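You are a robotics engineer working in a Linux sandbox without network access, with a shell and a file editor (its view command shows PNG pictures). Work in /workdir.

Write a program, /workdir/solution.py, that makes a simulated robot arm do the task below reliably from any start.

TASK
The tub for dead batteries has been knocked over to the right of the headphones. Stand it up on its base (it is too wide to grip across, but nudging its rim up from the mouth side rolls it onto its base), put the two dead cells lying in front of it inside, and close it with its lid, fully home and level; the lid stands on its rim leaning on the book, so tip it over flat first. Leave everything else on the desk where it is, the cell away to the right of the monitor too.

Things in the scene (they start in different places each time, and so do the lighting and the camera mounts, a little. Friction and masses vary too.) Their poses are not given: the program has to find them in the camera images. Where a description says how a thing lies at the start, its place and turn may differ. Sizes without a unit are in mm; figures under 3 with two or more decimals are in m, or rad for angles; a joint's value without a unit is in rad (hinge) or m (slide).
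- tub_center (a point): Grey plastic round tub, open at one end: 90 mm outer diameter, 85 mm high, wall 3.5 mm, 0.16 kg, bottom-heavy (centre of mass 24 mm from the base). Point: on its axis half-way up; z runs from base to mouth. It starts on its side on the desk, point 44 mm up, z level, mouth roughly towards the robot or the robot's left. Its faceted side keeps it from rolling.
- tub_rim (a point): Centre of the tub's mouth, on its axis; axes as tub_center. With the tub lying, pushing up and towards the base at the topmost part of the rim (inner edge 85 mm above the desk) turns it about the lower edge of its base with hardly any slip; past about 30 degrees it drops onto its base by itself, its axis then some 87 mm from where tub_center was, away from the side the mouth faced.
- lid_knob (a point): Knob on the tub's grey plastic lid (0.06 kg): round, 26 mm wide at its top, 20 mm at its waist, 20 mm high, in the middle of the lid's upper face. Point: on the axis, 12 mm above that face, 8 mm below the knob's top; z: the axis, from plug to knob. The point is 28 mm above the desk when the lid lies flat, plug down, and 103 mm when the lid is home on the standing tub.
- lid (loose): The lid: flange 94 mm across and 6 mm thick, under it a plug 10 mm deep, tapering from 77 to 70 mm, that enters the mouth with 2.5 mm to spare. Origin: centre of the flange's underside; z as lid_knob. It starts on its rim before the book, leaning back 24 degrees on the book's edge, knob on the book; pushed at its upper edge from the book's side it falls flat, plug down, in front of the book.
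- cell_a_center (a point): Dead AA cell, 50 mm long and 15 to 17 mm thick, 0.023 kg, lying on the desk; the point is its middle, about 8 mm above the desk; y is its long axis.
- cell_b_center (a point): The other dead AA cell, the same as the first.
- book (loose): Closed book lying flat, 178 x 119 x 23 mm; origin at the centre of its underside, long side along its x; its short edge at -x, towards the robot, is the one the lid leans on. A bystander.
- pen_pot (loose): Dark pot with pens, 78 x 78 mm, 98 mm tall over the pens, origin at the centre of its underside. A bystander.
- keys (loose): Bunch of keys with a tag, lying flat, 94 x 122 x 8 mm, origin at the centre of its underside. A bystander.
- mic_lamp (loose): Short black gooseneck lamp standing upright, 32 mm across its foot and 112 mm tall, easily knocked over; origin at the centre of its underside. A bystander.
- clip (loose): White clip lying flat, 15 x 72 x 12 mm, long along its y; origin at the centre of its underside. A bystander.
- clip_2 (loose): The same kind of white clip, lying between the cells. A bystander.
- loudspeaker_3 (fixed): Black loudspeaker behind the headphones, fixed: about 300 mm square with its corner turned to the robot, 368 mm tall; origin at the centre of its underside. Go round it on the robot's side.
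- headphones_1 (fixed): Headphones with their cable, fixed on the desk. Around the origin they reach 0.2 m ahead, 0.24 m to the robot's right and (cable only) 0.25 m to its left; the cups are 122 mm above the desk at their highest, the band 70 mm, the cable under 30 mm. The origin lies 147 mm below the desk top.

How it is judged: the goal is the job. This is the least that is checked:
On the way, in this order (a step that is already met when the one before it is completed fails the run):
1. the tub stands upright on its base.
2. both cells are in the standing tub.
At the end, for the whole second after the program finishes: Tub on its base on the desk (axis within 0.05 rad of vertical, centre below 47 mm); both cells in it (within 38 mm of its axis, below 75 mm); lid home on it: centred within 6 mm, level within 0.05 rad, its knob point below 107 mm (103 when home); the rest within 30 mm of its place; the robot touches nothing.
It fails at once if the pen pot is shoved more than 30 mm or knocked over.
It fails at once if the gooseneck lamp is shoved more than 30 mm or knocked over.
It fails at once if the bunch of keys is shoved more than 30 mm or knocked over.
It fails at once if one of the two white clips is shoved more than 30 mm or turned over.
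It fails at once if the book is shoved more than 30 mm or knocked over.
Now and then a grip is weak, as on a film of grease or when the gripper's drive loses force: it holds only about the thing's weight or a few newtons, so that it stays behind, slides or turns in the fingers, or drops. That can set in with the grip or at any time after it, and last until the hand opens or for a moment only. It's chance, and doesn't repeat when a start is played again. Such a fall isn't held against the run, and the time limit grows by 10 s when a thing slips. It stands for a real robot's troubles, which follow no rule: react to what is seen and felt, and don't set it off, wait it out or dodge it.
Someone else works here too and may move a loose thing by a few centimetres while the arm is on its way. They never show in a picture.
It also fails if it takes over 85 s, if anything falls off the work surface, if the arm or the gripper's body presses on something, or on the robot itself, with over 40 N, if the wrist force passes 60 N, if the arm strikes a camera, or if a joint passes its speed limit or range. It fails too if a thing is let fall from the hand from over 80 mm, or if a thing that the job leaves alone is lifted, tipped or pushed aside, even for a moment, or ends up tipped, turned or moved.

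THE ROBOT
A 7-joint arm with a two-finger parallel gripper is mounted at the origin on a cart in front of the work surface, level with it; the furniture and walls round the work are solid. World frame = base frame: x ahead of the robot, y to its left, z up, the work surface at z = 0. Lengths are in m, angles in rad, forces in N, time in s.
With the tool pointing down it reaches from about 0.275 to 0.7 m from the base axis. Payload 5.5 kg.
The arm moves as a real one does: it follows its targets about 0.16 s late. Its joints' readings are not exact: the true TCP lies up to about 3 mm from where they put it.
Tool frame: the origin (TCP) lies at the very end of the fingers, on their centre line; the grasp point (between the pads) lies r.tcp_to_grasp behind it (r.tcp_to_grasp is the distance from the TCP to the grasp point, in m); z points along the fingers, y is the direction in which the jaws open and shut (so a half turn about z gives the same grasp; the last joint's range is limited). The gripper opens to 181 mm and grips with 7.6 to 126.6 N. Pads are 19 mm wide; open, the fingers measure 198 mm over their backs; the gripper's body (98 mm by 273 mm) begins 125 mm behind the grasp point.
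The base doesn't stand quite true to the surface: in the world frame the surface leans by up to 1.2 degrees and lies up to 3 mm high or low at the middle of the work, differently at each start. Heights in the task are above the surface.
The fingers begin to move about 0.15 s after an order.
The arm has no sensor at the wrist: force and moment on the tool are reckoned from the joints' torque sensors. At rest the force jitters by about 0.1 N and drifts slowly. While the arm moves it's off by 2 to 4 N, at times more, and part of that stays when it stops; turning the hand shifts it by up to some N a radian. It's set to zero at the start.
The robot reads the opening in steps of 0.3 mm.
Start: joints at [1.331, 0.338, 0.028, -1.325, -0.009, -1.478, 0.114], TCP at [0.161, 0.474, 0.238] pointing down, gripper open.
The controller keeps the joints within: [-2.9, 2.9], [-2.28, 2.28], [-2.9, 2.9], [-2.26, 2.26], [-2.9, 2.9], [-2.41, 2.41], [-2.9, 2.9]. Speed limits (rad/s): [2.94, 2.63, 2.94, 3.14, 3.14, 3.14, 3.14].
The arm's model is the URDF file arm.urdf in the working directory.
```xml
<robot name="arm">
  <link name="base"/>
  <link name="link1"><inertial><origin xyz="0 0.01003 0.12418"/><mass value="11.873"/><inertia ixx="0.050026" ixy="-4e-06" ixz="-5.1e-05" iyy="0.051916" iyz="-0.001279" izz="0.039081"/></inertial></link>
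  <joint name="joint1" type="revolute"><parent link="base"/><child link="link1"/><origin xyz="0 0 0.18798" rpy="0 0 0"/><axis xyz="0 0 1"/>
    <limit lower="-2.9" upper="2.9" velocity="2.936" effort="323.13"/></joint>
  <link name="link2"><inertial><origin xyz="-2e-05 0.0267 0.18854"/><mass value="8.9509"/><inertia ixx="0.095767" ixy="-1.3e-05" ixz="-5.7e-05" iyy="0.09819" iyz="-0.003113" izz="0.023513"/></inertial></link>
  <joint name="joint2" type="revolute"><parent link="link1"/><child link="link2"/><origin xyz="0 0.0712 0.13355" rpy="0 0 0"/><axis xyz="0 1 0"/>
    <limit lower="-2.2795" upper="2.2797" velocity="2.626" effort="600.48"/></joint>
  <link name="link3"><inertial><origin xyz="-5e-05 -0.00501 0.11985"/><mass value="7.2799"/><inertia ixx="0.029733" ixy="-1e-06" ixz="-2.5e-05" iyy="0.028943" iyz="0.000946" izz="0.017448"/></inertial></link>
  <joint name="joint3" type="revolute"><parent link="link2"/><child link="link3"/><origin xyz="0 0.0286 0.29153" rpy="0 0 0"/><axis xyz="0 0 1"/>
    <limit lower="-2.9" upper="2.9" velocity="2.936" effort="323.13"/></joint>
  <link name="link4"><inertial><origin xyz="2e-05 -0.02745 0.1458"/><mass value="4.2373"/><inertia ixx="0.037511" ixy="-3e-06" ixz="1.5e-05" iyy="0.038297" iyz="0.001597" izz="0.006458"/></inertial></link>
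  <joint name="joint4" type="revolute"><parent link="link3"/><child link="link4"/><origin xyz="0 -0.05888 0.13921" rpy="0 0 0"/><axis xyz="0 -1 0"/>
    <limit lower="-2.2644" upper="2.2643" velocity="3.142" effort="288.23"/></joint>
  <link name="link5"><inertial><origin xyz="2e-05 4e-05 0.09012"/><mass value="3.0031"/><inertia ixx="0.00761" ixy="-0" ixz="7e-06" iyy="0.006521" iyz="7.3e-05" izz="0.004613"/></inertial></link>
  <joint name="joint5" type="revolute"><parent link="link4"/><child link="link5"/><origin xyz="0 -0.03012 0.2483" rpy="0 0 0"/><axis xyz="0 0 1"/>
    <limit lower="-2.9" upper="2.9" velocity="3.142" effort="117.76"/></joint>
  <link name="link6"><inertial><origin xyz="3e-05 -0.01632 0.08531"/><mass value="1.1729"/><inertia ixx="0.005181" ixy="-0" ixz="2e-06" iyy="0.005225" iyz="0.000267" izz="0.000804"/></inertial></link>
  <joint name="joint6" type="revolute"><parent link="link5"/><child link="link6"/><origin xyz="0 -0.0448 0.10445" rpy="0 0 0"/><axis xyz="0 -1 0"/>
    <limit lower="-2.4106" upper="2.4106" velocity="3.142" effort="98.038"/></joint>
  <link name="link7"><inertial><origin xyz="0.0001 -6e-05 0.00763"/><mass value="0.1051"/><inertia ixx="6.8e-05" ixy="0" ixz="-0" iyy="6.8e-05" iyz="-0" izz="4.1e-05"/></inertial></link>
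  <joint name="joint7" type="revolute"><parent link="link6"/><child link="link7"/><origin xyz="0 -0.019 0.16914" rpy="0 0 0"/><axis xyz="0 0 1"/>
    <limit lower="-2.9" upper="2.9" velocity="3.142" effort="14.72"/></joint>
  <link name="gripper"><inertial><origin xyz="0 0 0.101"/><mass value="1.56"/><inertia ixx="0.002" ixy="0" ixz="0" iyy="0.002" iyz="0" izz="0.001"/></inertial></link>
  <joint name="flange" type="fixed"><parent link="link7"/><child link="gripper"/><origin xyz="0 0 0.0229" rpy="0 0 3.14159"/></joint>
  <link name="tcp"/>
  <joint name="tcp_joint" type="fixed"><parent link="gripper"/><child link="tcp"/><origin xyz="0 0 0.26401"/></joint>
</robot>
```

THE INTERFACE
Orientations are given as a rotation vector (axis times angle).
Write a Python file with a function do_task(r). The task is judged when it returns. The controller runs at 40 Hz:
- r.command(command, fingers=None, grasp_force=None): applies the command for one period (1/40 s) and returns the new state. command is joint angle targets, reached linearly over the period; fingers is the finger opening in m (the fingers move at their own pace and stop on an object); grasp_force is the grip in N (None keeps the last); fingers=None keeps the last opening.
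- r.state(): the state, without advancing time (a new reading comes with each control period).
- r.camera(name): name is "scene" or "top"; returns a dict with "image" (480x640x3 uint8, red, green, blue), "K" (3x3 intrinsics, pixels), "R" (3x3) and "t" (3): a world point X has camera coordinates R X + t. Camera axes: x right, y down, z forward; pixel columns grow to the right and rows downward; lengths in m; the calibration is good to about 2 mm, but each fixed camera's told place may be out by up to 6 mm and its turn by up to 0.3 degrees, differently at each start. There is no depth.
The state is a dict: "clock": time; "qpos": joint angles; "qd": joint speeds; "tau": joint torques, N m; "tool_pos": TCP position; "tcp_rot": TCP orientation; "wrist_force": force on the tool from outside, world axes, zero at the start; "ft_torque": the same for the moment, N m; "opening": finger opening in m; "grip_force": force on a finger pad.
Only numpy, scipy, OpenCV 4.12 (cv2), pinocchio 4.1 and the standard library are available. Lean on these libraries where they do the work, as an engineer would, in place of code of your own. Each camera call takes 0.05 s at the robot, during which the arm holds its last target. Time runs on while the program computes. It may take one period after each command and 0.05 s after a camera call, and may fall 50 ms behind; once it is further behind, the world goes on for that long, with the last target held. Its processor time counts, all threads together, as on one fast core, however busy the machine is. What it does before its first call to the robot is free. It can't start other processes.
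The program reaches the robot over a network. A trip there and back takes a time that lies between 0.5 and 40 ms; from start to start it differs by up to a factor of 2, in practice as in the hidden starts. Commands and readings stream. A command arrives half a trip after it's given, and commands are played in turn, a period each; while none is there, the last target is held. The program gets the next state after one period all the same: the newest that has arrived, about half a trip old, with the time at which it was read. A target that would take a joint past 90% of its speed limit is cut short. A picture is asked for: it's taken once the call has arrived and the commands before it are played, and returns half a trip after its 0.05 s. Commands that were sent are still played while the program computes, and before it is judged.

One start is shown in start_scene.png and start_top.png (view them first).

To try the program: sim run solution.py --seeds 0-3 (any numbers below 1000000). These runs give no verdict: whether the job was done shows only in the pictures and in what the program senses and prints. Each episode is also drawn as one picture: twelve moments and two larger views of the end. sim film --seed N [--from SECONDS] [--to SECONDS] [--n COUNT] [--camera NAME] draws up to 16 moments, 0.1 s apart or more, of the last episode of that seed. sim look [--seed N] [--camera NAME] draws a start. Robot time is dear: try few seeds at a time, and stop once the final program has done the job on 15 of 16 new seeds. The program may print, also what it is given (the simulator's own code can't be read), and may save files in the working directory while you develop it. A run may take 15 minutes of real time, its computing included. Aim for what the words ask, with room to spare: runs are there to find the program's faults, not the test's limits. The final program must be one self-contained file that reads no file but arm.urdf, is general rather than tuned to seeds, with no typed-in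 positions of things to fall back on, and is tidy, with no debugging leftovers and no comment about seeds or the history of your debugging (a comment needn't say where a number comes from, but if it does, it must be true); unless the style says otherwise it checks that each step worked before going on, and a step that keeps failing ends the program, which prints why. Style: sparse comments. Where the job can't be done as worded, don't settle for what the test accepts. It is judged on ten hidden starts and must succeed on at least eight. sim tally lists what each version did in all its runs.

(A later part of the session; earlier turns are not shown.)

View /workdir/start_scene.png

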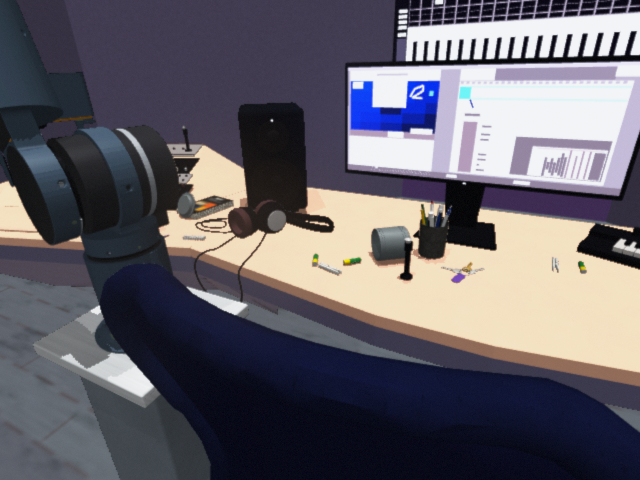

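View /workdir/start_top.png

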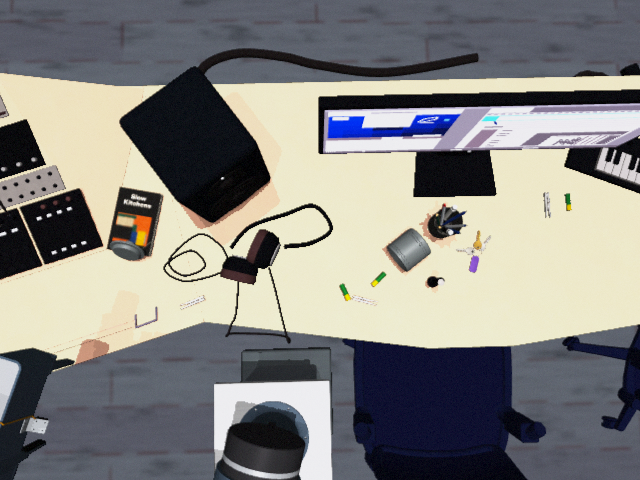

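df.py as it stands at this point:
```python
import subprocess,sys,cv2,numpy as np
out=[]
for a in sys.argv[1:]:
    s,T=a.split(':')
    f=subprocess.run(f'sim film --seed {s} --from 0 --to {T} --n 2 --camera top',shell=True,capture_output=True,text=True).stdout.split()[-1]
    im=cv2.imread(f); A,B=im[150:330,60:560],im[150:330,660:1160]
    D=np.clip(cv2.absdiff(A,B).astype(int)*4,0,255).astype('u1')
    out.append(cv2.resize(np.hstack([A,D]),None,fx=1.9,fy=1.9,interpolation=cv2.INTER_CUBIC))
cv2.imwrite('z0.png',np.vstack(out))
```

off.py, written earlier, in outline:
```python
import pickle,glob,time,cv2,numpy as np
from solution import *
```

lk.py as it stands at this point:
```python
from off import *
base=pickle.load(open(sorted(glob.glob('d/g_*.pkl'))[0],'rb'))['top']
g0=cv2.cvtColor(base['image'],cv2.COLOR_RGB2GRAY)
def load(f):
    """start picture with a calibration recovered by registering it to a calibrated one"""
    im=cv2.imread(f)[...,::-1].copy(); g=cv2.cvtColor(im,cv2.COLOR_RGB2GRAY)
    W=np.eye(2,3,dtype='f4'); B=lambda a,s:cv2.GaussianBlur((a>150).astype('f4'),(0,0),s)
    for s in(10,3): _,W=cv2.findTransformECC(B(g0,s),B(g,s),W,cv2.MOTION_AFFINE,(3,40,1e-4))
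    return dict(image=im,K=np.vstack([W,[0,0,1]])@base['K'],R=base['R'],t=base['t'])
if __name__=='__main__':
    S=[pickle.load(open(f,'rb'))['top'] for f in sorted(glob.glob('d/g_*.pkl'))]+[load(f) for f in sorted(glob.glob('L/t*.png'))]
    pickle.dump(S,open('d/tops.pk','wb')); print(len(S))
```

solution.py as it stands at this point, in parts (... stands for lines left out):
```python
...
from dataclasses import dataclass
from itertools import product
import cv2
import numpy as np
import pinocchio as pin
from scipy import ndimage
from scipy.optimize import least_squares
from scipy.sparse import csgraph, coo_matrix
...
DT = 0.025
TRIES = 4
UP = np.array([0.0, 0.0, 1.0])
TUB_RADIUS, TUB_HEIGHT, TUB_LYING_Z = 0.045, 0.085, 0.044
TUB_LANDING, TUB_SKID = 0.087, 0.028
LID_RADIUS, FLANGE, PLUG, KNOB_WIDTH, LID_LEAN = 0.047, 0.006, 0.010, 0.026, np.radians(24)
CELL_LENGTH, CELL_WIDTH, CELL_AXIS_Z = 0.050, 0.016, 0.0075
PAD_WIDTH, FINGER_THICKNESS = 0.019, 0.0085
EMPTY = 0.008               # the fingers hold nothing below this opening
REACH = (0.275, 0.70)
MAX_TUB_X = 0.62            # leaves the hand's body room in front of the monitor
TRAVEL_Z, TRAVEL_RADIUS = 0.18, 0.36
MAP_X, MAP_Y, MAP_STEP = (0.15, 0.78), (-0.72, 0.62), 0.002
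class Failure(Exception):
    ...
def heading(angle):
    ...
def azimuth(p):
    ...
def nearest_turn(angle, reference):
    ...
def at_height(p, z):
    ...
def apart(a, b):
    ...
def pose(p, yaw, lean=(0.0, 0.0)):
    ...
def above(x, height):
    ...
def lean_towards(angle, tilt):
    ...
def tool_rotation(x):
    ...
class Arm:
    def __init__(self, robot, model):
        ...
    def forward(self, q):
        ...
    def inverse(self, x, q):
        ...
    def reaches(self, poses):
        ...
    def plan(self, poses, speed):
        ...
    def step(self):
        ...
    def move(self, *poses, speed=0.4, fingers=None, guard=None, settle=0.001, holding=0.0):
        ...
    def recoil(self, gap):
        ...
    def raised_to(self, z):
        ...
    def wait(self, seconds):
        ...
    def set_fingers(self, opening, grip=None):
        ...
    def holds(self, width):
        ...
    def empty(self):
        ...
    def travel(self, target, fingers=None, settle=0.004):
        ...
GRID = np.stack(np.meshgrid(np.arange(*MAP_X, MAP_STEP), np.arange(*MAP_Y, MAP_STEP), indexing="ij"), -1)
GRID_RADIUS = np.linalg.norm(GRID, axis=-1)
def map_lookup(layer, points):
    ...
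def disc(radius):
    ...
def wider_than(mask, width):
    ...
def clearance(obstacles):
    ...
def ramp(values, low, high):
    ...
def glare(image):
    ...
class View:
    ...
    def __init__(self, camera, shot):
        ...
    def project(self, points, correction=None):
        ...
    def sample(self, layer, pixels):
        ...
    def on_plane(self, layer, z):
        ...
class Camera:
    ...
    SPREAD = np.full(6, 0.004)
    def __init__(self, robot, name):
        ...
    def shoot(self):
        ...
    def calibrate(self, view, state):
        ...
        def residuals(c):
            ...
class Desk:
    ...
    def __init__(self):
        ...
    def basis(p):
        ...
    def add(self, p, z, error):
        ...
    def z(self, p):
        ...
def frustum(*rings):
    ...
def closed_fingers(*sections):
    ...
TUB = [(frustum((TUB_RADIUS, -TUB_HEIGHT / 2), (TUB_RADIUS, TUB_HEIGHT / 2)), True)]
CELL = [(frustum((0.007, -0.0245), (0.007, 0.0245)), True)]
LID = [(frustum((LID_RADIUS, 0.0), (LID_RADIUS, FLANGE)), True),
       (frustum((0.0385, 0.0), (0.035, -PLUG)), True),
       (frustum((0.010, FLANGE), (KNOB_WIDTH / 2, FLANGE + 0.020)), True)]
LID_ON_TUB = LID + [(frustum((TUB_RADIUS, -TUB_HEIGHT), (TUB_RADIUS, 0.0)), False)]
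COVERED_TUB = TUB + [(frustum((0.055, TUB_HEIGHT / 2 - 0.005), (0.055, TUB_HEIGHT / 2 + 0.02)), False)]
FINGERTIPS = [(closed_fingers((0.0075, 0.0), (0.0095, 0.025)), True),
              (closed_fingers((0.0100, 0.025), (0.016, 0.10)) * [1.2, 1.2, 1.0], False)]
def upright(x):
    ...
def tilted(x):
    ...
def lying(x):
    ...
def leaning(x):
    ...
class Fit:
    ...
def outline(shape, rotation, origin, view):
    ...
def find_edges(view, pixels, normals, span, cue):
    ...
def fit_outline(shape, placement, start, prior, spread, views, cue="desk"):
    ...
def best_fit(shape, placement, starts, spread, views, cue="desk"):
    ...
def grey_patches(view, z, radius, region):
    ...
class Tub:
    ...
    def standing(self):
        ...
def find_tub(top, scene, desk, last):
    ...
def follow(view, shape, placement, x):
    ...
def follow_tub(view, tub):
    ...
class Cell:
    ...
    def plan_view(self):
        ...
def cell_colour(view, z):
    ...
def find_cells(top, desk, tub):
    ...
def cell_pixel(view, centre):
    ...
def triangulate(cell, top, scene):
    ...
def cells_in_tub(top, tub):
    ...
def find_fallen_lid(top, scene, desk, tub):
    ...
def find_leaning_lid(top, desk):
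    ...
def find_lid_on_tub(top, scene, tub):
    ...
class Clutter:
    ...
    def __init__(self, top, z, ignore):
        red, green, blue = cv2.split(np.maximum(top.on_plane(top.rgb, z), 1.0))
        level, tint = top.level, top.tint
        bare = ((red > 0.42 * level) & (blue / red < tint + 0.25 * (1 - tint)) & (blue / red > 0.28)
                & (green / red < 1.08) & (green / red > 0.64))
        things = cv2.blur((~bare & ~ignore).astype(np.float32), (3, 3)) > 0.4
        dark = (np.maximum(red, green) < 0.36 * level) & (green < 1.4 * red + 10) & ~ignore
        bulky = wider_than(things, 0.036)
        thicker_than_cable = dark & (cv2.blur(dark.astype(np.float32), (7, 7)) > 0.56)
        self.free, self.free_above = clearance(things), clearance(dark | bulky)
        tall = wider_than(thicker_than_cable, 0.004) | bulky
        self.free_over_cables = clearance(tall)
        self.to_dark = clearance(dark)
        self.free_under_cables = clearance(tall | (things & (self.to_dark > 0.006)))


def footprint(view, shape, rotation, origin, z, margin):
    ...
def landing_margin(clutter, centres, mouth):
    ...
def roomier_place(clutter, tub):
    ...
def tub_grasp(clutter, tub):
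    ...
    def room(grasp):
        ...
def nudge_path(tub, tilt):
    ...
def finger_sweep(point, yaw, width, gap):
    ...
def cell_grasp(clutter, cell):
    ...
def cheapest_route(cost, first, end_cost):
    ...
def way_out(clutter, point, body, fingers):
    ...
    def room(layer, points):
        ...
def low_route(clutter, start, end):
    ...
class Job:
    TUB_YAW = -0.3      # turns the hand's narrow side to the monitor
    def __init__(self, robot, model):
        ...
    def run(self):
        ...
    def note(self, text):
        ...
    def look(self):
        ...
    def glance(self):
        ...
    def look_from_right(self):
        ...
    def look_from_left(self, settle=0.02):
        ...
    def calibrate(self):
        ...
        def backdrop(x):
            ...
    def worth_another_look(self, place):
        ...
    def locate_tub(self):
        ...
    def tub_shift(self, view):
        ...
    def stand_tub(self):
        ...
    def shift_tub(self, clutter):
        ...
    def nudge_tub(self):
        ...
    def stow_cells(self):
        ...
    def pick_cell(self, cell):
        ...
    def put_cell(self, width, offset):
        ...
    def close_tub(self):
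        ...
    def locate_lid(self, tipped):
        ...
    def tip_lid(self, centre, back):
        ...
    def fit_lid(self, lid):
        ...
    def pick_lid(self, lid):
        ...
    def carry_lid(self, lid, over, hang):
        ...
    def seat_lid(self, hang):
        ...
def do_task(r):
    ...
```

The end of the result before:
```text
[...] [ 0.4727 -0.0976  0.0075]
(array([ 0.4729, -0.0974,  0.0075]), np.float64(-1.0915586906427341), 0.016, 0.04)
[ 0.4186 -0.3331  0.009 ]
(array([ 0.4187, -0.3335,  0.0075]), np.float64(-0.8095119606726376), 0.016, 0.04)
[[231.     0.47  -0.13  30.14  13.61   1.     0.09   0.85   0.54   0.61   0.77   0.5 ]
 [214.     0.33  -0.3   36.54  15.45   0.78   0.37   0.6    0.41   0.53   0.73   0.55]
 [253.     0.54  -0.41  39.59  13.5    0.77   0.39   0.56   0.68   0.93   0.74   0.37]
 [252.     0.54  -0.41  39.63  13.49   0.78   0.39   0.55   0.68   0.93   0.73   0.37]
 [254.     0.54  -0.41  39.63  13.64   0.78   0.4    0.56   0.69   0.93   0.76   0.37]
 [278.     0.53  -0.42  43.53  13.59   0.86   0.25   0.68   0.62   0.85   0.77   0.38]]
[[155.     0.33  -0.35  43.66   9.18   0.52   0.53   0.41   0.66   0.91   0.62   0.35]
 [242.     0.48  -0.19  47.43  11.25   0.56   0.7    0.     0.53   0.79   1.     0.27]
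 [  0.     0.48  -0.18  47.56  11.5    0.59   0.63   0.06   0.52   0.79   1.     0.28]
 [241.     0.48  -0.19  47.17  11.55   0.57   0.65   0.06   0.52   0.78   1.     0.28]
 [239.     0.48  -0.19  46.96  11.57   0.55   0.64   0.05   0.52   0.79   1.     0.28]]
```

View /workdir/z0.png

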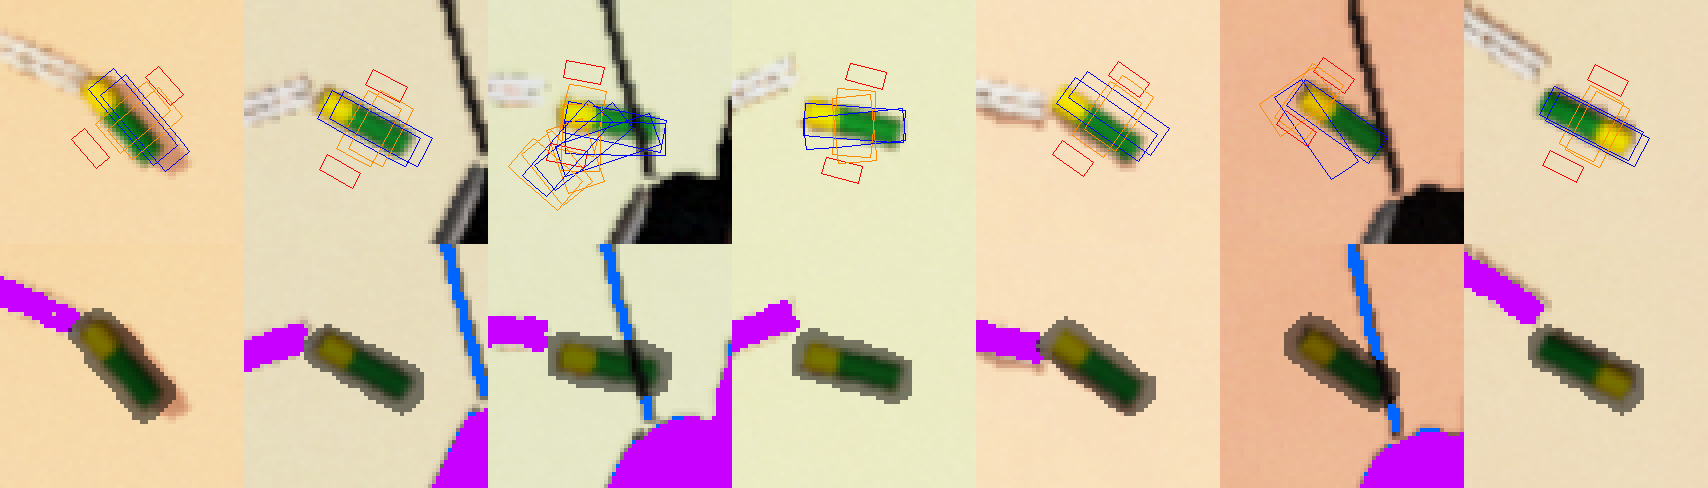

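```bash
cd /workdir && awk 'length>120' solution.py; cp solution.py v22.py; sim run solution.py --seeds 410-413 | grep -v drawn | cut -c1-220; sim tally | tail -1
```

```text
seed 410: ran (59.47 s, 0.26 s of it while the program computed)
  peaks (forces smoothed over 0.04 s; joint_speed as a share of its limit): {'wrist_N': 5.18, 'joint_speed': 0.6}
  printed:
      4.7 s  no room for the tub to land: shifting it first
     18.7 s  the tub stands
     37.3 s  both cells are in the tub
     37.3 s  the lid is leaning on the book
     42.0 s  the lid is on the desk
     58.1 s  the lid is home
seed 411: ran (53.07 s, 0.42 s of it while the program computed)
  peaks (forces smoothed over 0.04 s; joint_speed as a share of its limit): {'wrist_N': 15.29, 'joint_speed': 0.61}; upsets: ['tub was moved 29 mm at 3.6 s']
  printed:
      7.5 s  something has been moved: looking again
     13.4 s  the tub stands
     31.3 s  both cells are in the tub
     31.3 s  the lid is leaning on the book
     36.5 s  the lid is on the desk
     51.6 s  the lid is home
seed 412: ran (59.61 s, 0.33 s of it while the program computed)
  peaks (forces smoothed over 0.04 s; joint_speed as a share of its limit): {'wrist_N': 13.97, 'joint_speed': 0.62}
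  printed:
      5.2 s  no room for the tub to land: shifting it first
     19.1 s  the tub stands
     37.8 s  both cells are in the tub
     37.8 s  the lid is leaning on the book
     42.5 s  the lid is on the desk
     58.1 s  the lid is home
seed 413: ran (63.46 s, 0.36 s of it while the program computed)
  peaks (forces smoothed over 0.04 s; joint_speed as a share of its limit): {'wrist_N': 12.79, 'joint_speed': 0.61}; upsets: ['tub was moved 29 mm at 4.3 s']
  printed:
      4.8 s  no room for the tub to land: shifting it first
      6.9 s  something has been moved: looking again
      8.4 s  no room for the tub to land: shifting it first
     22.8 s  the tub stands
     41.2 s  both cells are in the tub
     41.2 s  the lid is leaning on the book
     46.2 s  the lid is on the desk
     62.0 s  the lid is home
4 run
version 22, solution.py as it stands: 4 runs, on seeds 410-413; peak wrist force 15 N, highest fall 14 mm, largest shift of a thing to be left alone 1 mm
```

```bash
cd /workdir && python3 df.py 410:59.4 411:53 412:59.6 413:63.4; sim run solution.py --seeds 414-417 | grep -v drawn | cut -c1-220; sim tally | tail -1
```

View /workdir/z0.png

```text
seed 414: ran (59.69 s, 0.29 s of it while the program computed)
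  peaks (forces smoothed over 0.04 s; joint_speed as a share of its limit): {'wrist_N': 14.63, 'joint_speed': 0.6}
  printed:
      4.9 s  no room for the tub to land: shifting it first
     18.9 s  the tub stands
     37.5 s  both cells are in the tub
     37.5 s  the lid is leaning on the book
     42.5 s  the lid is on the desk
     58.3 s  the lid is home
seed 415: ran (51.36 s, 0.17 s of it while the program computed)
  peaks (forces smoothed over 0.04 s; joint_speed as a share of its limit): {'wrist_N': 13.82, 'joint_speed': 0.6}
  printed:
     10.6 s  the tub stands
     29.0 s  both cells are in the tub
     29.0 s  the lid is leaning on the book
     34.0 s  the lid is on the desk
     50.0 s  the lid is home
seed 416: ran (52.38 s, 0.23 s of it while the program computed)
  peaks (forces smoothed over 0.04 s; joint_speed as a share of its limit): {'wrist_N': 13.03, 'joint_speed': 0.6}
  printed:
     11.6 s  the tub stands
     29.9 s  both cells are in the tub
     29.9 s  the lid is leaning on the book
     35.0 s  the lid is on the desk
     51.0 s  the lid is home
seed 417: ran (59.08 s, 0.44 s of it while the program computed)
  peaks (forces smoothed over 0.04 s; joint_speed as a share of its limit): {'wrist_N': 14.71, 'joint_speed': 0.6}
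  printed:
      4.7 s  no room for the tub to land: shifting it first
     18.8 s  the tub stands
     36.8 s  both cells are in the tub
     36.8 s  the lid is leaning on the book
     41.9 s  the lid is on the desk
     57.6 s  the lid is home
4 run
version 22, solution.py as it stands: 8 runs, on seeds 410-417; peak wrist force 15 N, highest fall 14 mm, largest shift of a thing to be left alone 1 mm
```

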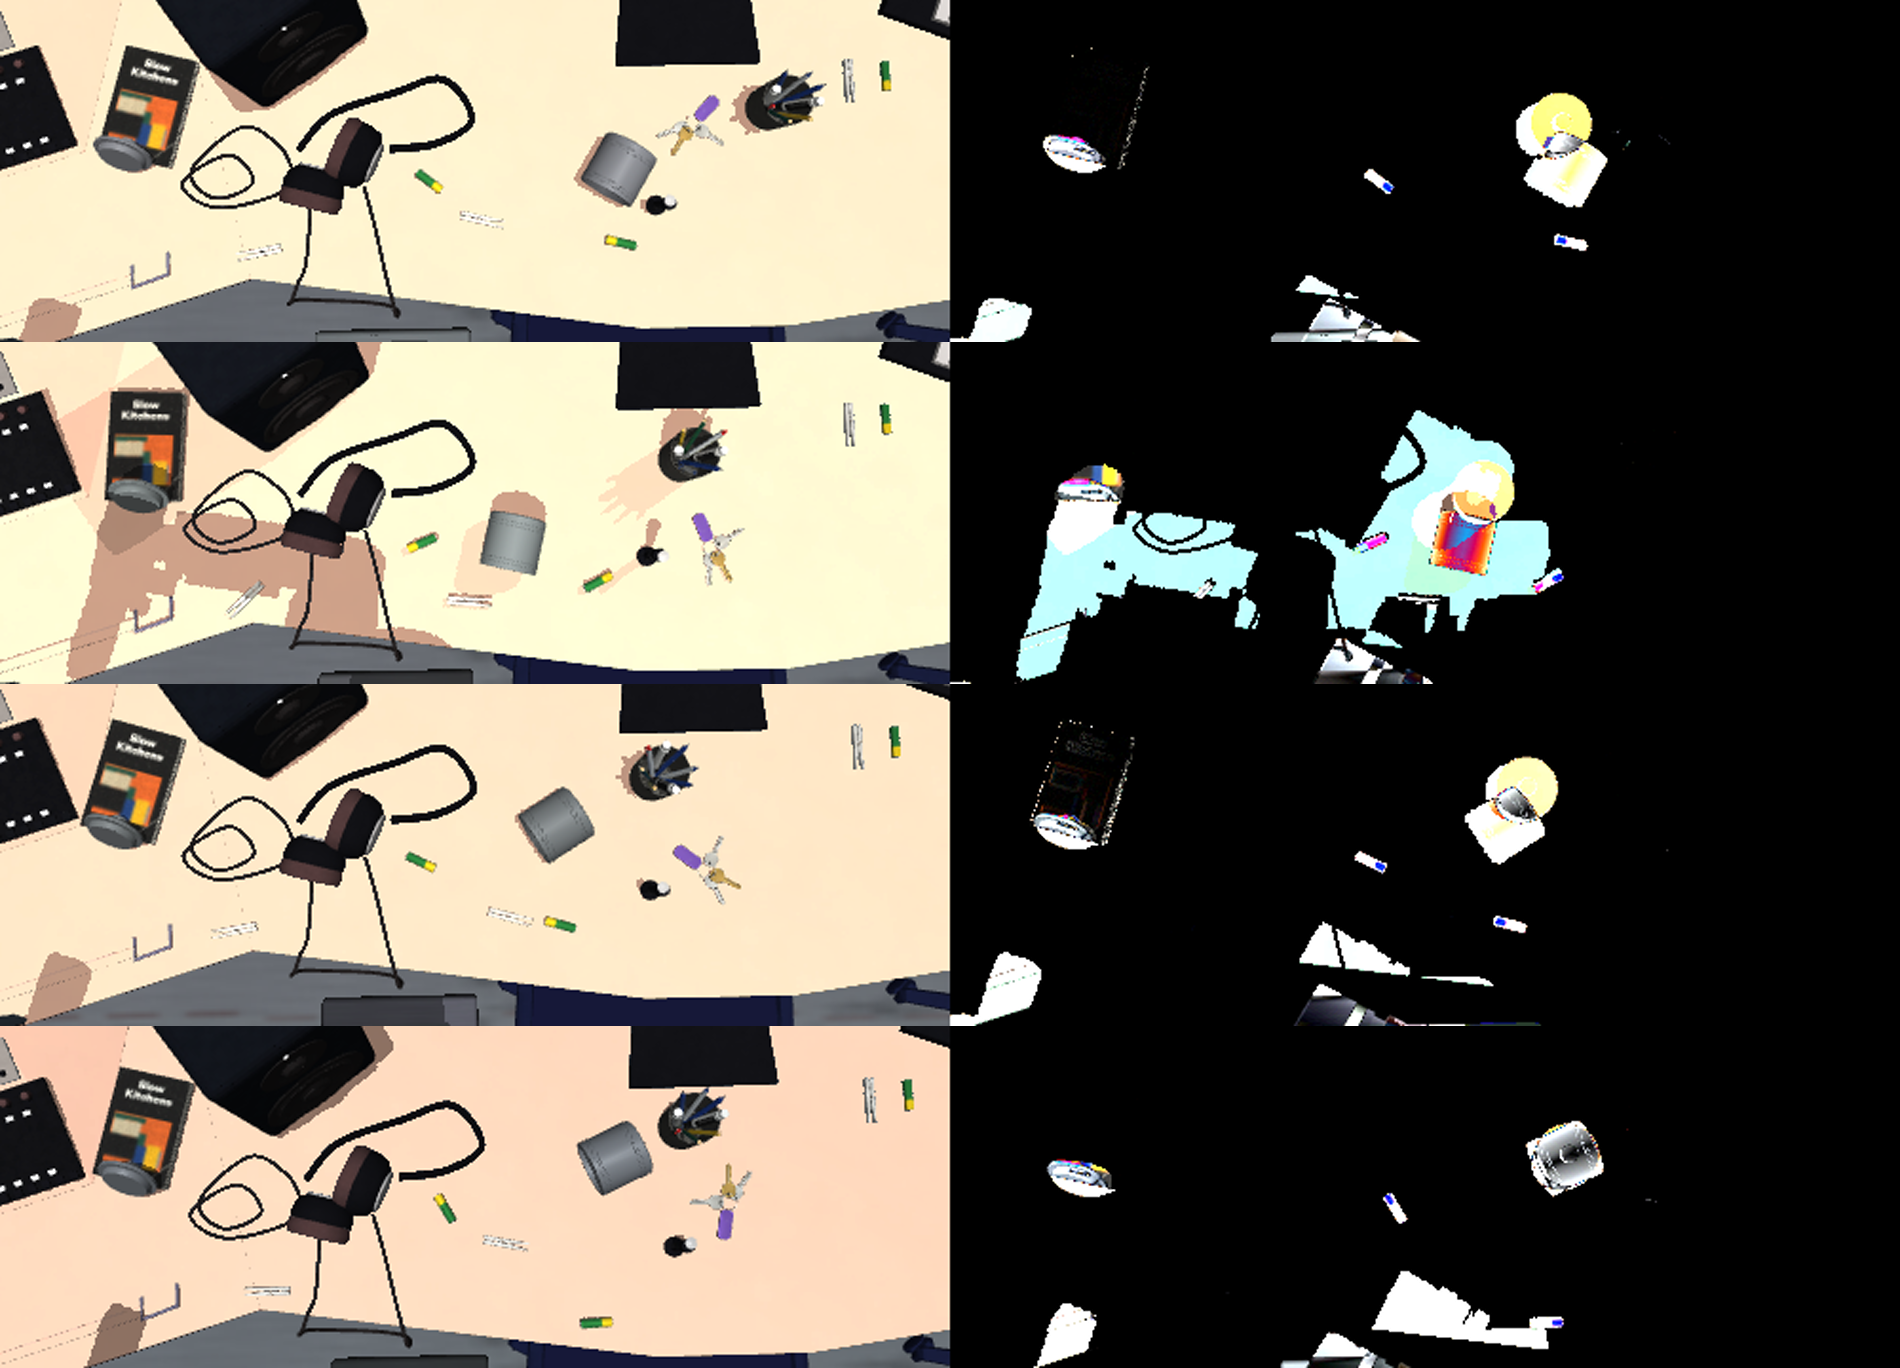

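```bash
cd /workdir && sim run solution.py --seeds 418-421 | grep -v drawn | cut -c1-220; sim tally | tail -1
```

```text
seed 418: ran (62.38 s, 0.18 s of it while the program computed)
  peaks (forces smoothed over 0.04 s; joint_speed as a share of its limit): {'wrist_N': 13.0, 'joint_speed': 0.6}; upsets: ['tub was moved 16 mm at 4.3 s']
  printed:
      5.0 s  no room for the tub to land: shifting it first
      7.6 s  something has been moved: looking again
      9.0 s  no room for the tub to land: shifting it first
     22.0 s  the tub stands
     40.4 s  both cells are in the tub
     40.4 s  the lid is leaning on the book
     45.4 s  the lid is on the desk
     61.0 s  the lid is home
seed 419: ran (10.18 s, 0.07 s of it while the program computed)
  peaks (forces smoothed over 0.04 s; joint_speed as a share of its limit): {'wrist_N': 4.69, 'joint_speed': 0.6}; upsets: ['tub was moved 33 mm at 3.7 s']
  printed:
      4.8 s  no room for the tub to land: shifting it first
      7.6 s  something has been moved: looking again
      8.8 s  no room for the tub to land: shifting it first
    Stopped: there is no room on the desk to stand the tub up.
seed 420: ran (52.03 s, 0.38 s of it while the program computed)
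  peaks (forces smoothed over 0.04 s; joint_speed as a share of its limit): {'wrist_N': 11.69, 'joint_speed': 0.6}
  printed:
     10.6 s  the tub stands
     29.8 s  both cells are in the tub
     29.8 s  the lid is leaning on the book
     34.6 s  the lid is on the desk
     50.6 s  the lid is home
seed 421: ran (53.66 s, 0.28 s of it while the program computed)
  peaks (forces smoothed over 0.04 s; joint_speed as a share of its limit): {'wrist_N': 13.45, 'joint_speed': 0.61}; upsets: ['tub was moved 26 mm at 3.7 s']
  printed:
      7.8 s  something has been moved: looking again
     14.3 s  the tub stands
     31.9 s  both cells are in the tub
     31.9 s  the lid is leaning on the book
     36.9 s  the lid is on the desk
     52.2 s  the lid is home
4 run
version 22, solution.py as it stands: 12 runs, on seeds 410-421; peak wrist force 15 N, highest fall 14 mm, largest shift of a thing to be left alone 1 mm
```

```bash
cd /workdir && cat solution.py wrap.txt > dev.py; sim run dev.py --seeds 419 | tail -8; f=$(ls -t d/r_* | head -1); cat > t12.py <<'E'
from off import *
import sys
log,shots=pickle.load(open(sys.argv[1],'rb'))
cams={n:Camera(None,n) for n in('top','scene')}
for k in(0,2,3,4):
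    n,s,c=shots[k]
    if s['opening']<.003 and s['clock']<6.5: cams[n].calibrate(View(cams[n],c),s)
top,scene=[View(cams[n],[x for x in shots if x[0]==n][-1][2]) for n in('top','scene')]; d=Desk()
tub=find_tub(top,scene,d,None); print(tub)
own=footprint(top,TUB,*lying(np.r_[tub.centre,tub.mouth]),0,.008); cl=Clutter(top,0,own)
m=np.clip(top.on_plane(top.rgb,0),0,255).astype('u1')[...,::-1].copy(); m[cl.free==0]=(255,100,0); m[cl.free_above==0]=(0,0,255); m[cl.free_over_cables==0]=0
px=lambda p:tuple((((p[:2]-GRID[0,0])/MAP_STEP)[::-1]).astype(int))
try:
    c,a=roomier_place(cl,tub); print(c,a,landing_margin(cl,c[None],a),tub_grasp(cl,tub)); cv2.circle(m,px(c),22,(0,160,0),1);cv2.circle(m,px(c-.087*heading(a)[:2]),22,(0,160,0),2)
except Failure as e: print(e)
m=m[::-1,::-1][:,15:655]
cv2.imwrite('z0.png',cv2.resize(np.vstack([np.clip(top.rgb,0,255).astype('u1')[100:380,:,::-1],m]),None,fx=2,fy=2))
E
python3 t12.py $f
```

View /workdir/z0.png

```text
      4.8 s  no room for the tub to land: shifting it first
      7.7 s  something has been moved: looking again
       desk [ 0.4507 -0.2543] -5.1 was -4.9
      8.9 s  no room for the tub to land: shifting it first
    Stopped: there is no room on the desk to stand the tub up.
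    d/r_24896453.pkl
seed 419 drawn, picture: /workdir/pics/film_76_419.png
1 run
Tub(centre=array([ 0.4505, -0.2546,  0.0389]), mouth=np.float64(2.0764068623793386))
there is no room on the desk to stand the tub up
```

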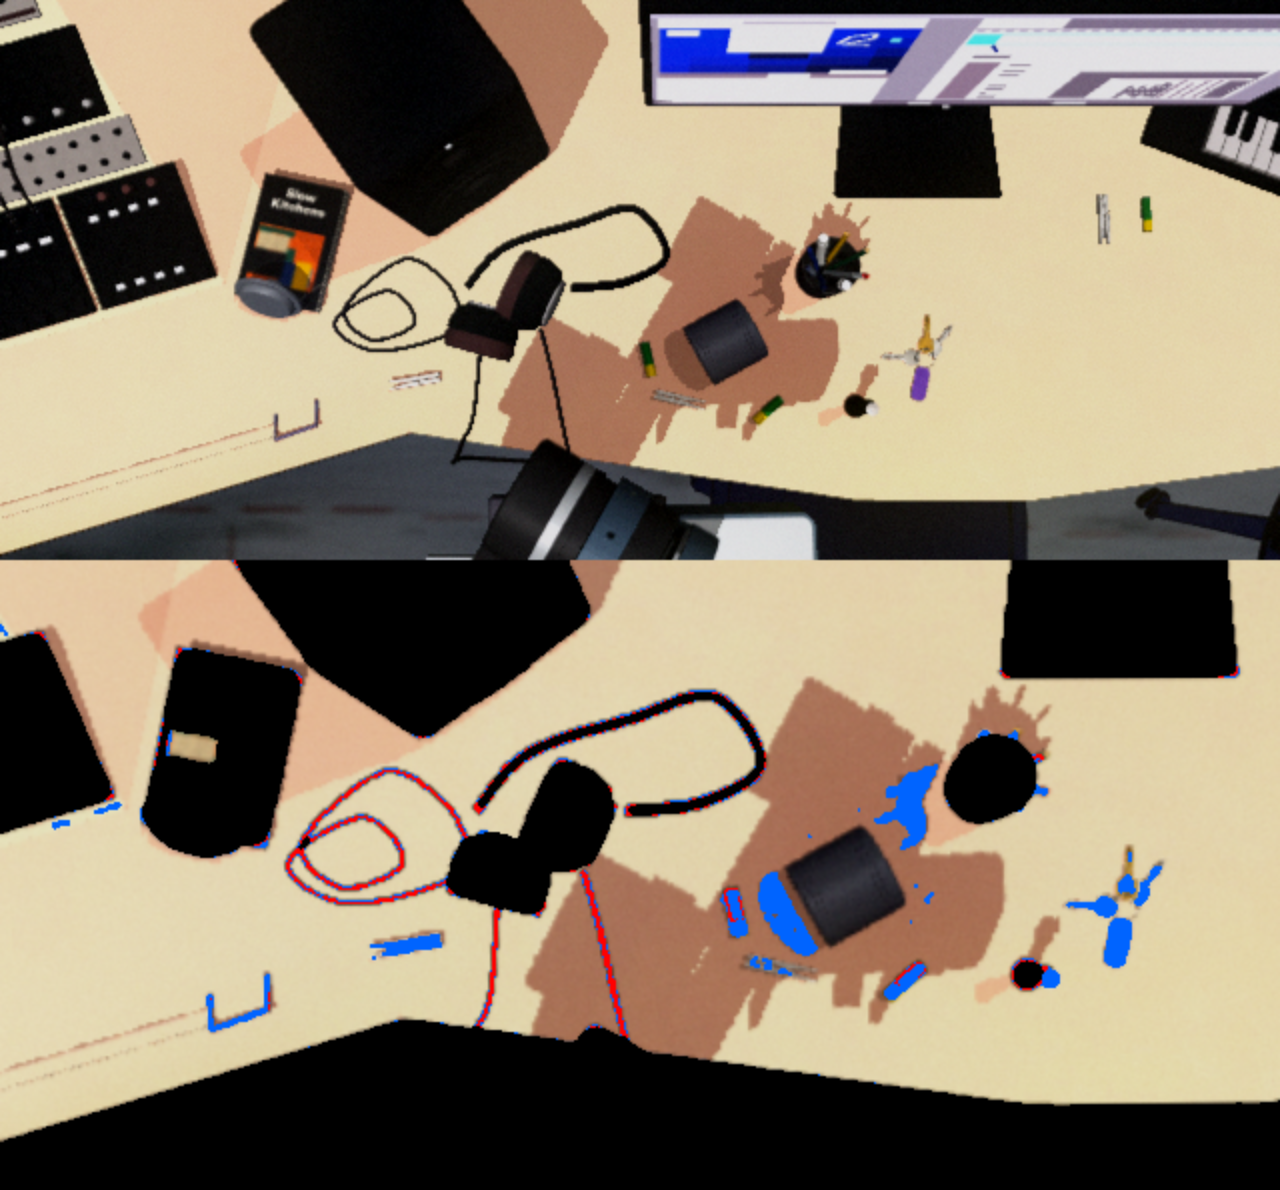

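```bash
cd /workdir && cat > t13.py <<'E'
from lk import *
log,shots=pickle.load(open('d/r_24896453.pkl','rb')); c=[x for x in shots if x[0]=='top'][-1][2]
top=View(Camera(None,'top'),c); print(top.level,top.tint)
for n,(u,v) in dict(shade=(360,230),dbl=(385,240),dbl2=(338,280),clip=(338,299),clip2=(330,298),clip3=(346,301),cush=(240,274),cush2=(255,243),key=(463,268),tub=(362,270)).items():
    p=top.rgb[v,u]; print(n,c['image'][v,u],p.round(),(p[0]/top.level).round(2),(p[1:]/p[0]).round(2))
S=pickle.load(open('d/tops.pk','rb'))
for f in sorted(glob.glob('d/r_*.pkl')): S+=[x[2] for x in pickle.load(open(f,'rb'))[1] if x[0]=='top'][1:3]
pickle.dump(S,open('d/all.pk','wb')); R=[]
reg=(GRID[...,0]>.33)&(GRID[...,0]<.7)&(GRID[...,1]<-.05)&(GRID[...,1]>-.6)
for k,c in enumerate(S):
    top=View(Camera(None,'top'),c); r,g,b=cv2.split(np.maximum(top.on_plane(top.rgb,0),1))
    for lo,hi in((.3,.5),(.5,.65),(.65,.85)):
        m=reg&(r>lo*top.level)&(r<hi*top.level)&(b/r<.75)&(g/r<.9)&(b/r>.2); m=cv2.erode(m.astype('u1'),disc(.004))>0
        if m.sum()>30: R.append([lo,k,top.tint,np.median(r[m])/top.level,*np.percentile((g/r)[m],[2,98]),*np.percentile((b/r)[m],[2,98]),np.percentile((b/r)[m],98)-top.tint])
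R=np.array(R); np.set_printoptions(precision=2)
for lo in(.3,.5,.65): print(lo,(R[:,0]==lo).sum()); print(np.percentile(R[R[:,0]==lo],[0,10,50,90,100],axis=0)[:,2:])
E
python3 t13.py
```

```text
226.99032592773438 0.7527034878730774
shade [186 138 112] [166. 110.  84.] 0.73 [0.66 0.5 ]
dbl [149 113  89] [119.  79.  57.] 0.53 [0.66 0.48]
dbl2 [147 111  88] [121.  79.  57.] 0.53 [0.66 0.47]
clip [143 110  94] [120.  82.  66.] 0.53 [0.69 0.55]
clip2 [153 142 130] [132. 121. 109.] 0.58 [0.92 0.83]
clip3 [172 130 107] [155. 106.  81.] 0.68 [0.69 0.52]
cush [86 63 56] [48. 27. 26.] 0.21 [0.56 0.53]
cush2 [90 69 63] [58. 39. 38.] 0.25 [0.67 0.66]
key [207 164  75] [195. 144.  41.] 0.86 [0.74 0.21]
tub [99 93 93] [55. 52. 59.] 0.24 [0.94 1.07]
0.3 8
[[ 0.6   0.35  0.58  0.62  0.28  0.44 -0.2 ]
 [ 0.6   0.35  0.58  0.64  0.35  0.47 -0.19]
 [ 0.64  0.44  0.6   0.7   0.43  0.53 -0.08]
 [ 0.69  0.48  0.67  0.8   0.53  0.73  0.04]
 [ 0.72  0.48  0.7   0.84  0.65  0.74  0.1 ]]
0.5 37
[[ 0.58  0.51  0.53  0.62  0.29  0.37 -0.3 ]
 [ 0.62  0.54  0.61  0.66  0.4   0.48 -0.26]
 [ 0.68  0.59  0.66  0.69  0.49  0.53 -0.15]
 [ 0.76  0.63  0.68  0.72  0.53  0.56 -0.11]
 [ 0.8   0.64  0.7   0.73  0.55  0.58 -0.07]]
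0.65 50
[[ 0.63  0.67  0.62  0.66  0.22  0.35 -0.38]
 [ 0.65  0.68  0.64  0.68  0.26  0.5  -0.29]
 [ 0.73  0.74  0.68  0.72  0.51  0.55 -0.19]
 [ 0.84  0.8   0.7   0.73  0.56  0.59 -0.1 ]
 [ 0.91  0.84  0.72  0.77  0.58  0.61 -0.06]]
```

```bash
cd /workdir && cat > e.py <<'E'
s=open('solution.py').read()
def rep(a,b):
    global s
    assert s.count(a)==1,(s.count(a),a); s=s.replace(a,b)
rep('''        bare = ((red > 0.42 * level) & (blue / red < tint + 0.25 * (1 - tint)) & (blue / red > 0.28)
                & (green / red < 1.08) & (green / red > 0.64))
''','''        lit = ramp(red / level, 0.75, 0.9)       # in shadow the desk is redder
        bare = ((red > 0.4 * level) & (blue / red < tint + 0.25 * (1 - tint) * lit) & (blue / red > 0.28)
                & (green / red < 1.08) & (green / red > 0.52 + 0.1 * lit))
''')
open('solution.py','w').write(s)
E
python3 e.py; python3 t12.py d/r_24896453.pkl; cp z0.png z1.png; cat > t14.py <<'E'
from lk import *
import v22
S=pickle.load(open('d/all.pk','rb')); R=[]
reg=(GRID[...,0]>.3)&(GRID[...,0]<.72)&(GRID[...,1]<.45)&(GRID[...,1]>-.6); Z=np.zeros(reg.shape,bool)
for k,c in enumerate(S):
    top=View(Camera(None,'top'),c); a,b=v22.Clutter(top,0,Z).free==0,Clutter(top,0,Z).free==0
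    r,g,bl=cv2.split(np.maximum(top.on_plane(top.rgb,0),1))
    m=np.clip(top.on_plane(top.rgb,0),0,255).astype('u1')[...,::-1].copy(); m[a&b]=(255,100,0); m[a&~b]=(0,200,0); m[b&~a]=(0,0,255)
    deep=cv2.erode((reg&b&(GRID[...,1]<-.1)&(r>.28*top.level)&(bl/r<.6)&(g/r<.78)&(bl/r>.25)).astype('u1'),disc(.003)).sum()
    R.append(((a&~b&reg).sum(),(b&~a&reg).sum(),deep,m[::-1,::-1][20:260,70:640]))
rows=[]
for j in range(3):
    o=sorted(R,key=lambda r:-r[j])[:8:2]; print([r[j] for r in o]); rows.append(np.vstack([r[3] for r in o]))
cv2.imwrite('z0.png',np.hstack(rows))
E
python3 t14.py
```

View /workdir/z0.png

```text
Tub(centre=array([ 0.4505, -0.2546,  0.0389]), mouth=np.float64(2.0764068623793386))
[ 0.486 -0.24 ] 2.861805025776787 [0.0356] (-0.012, 0.0)
[np.int64(4266), np.int64(2221), np.int64(1399), np.int64(1111)]
[np.int64(2018), np.int64(1970), np.int64(1277), np.int64(1065)]
[np.uint64(0), np.uint64(0), np.uint64(0), np.uint64(0)]
/workdir/t14.py:13: RuntimeWarning: overflow encountered in scalar negative
  o=sorted(R,key=lambda r:-r[j])[:8:2]; print([r[j] for r in o]); rows.append(np.vstack([r[3] for r in o]))
```

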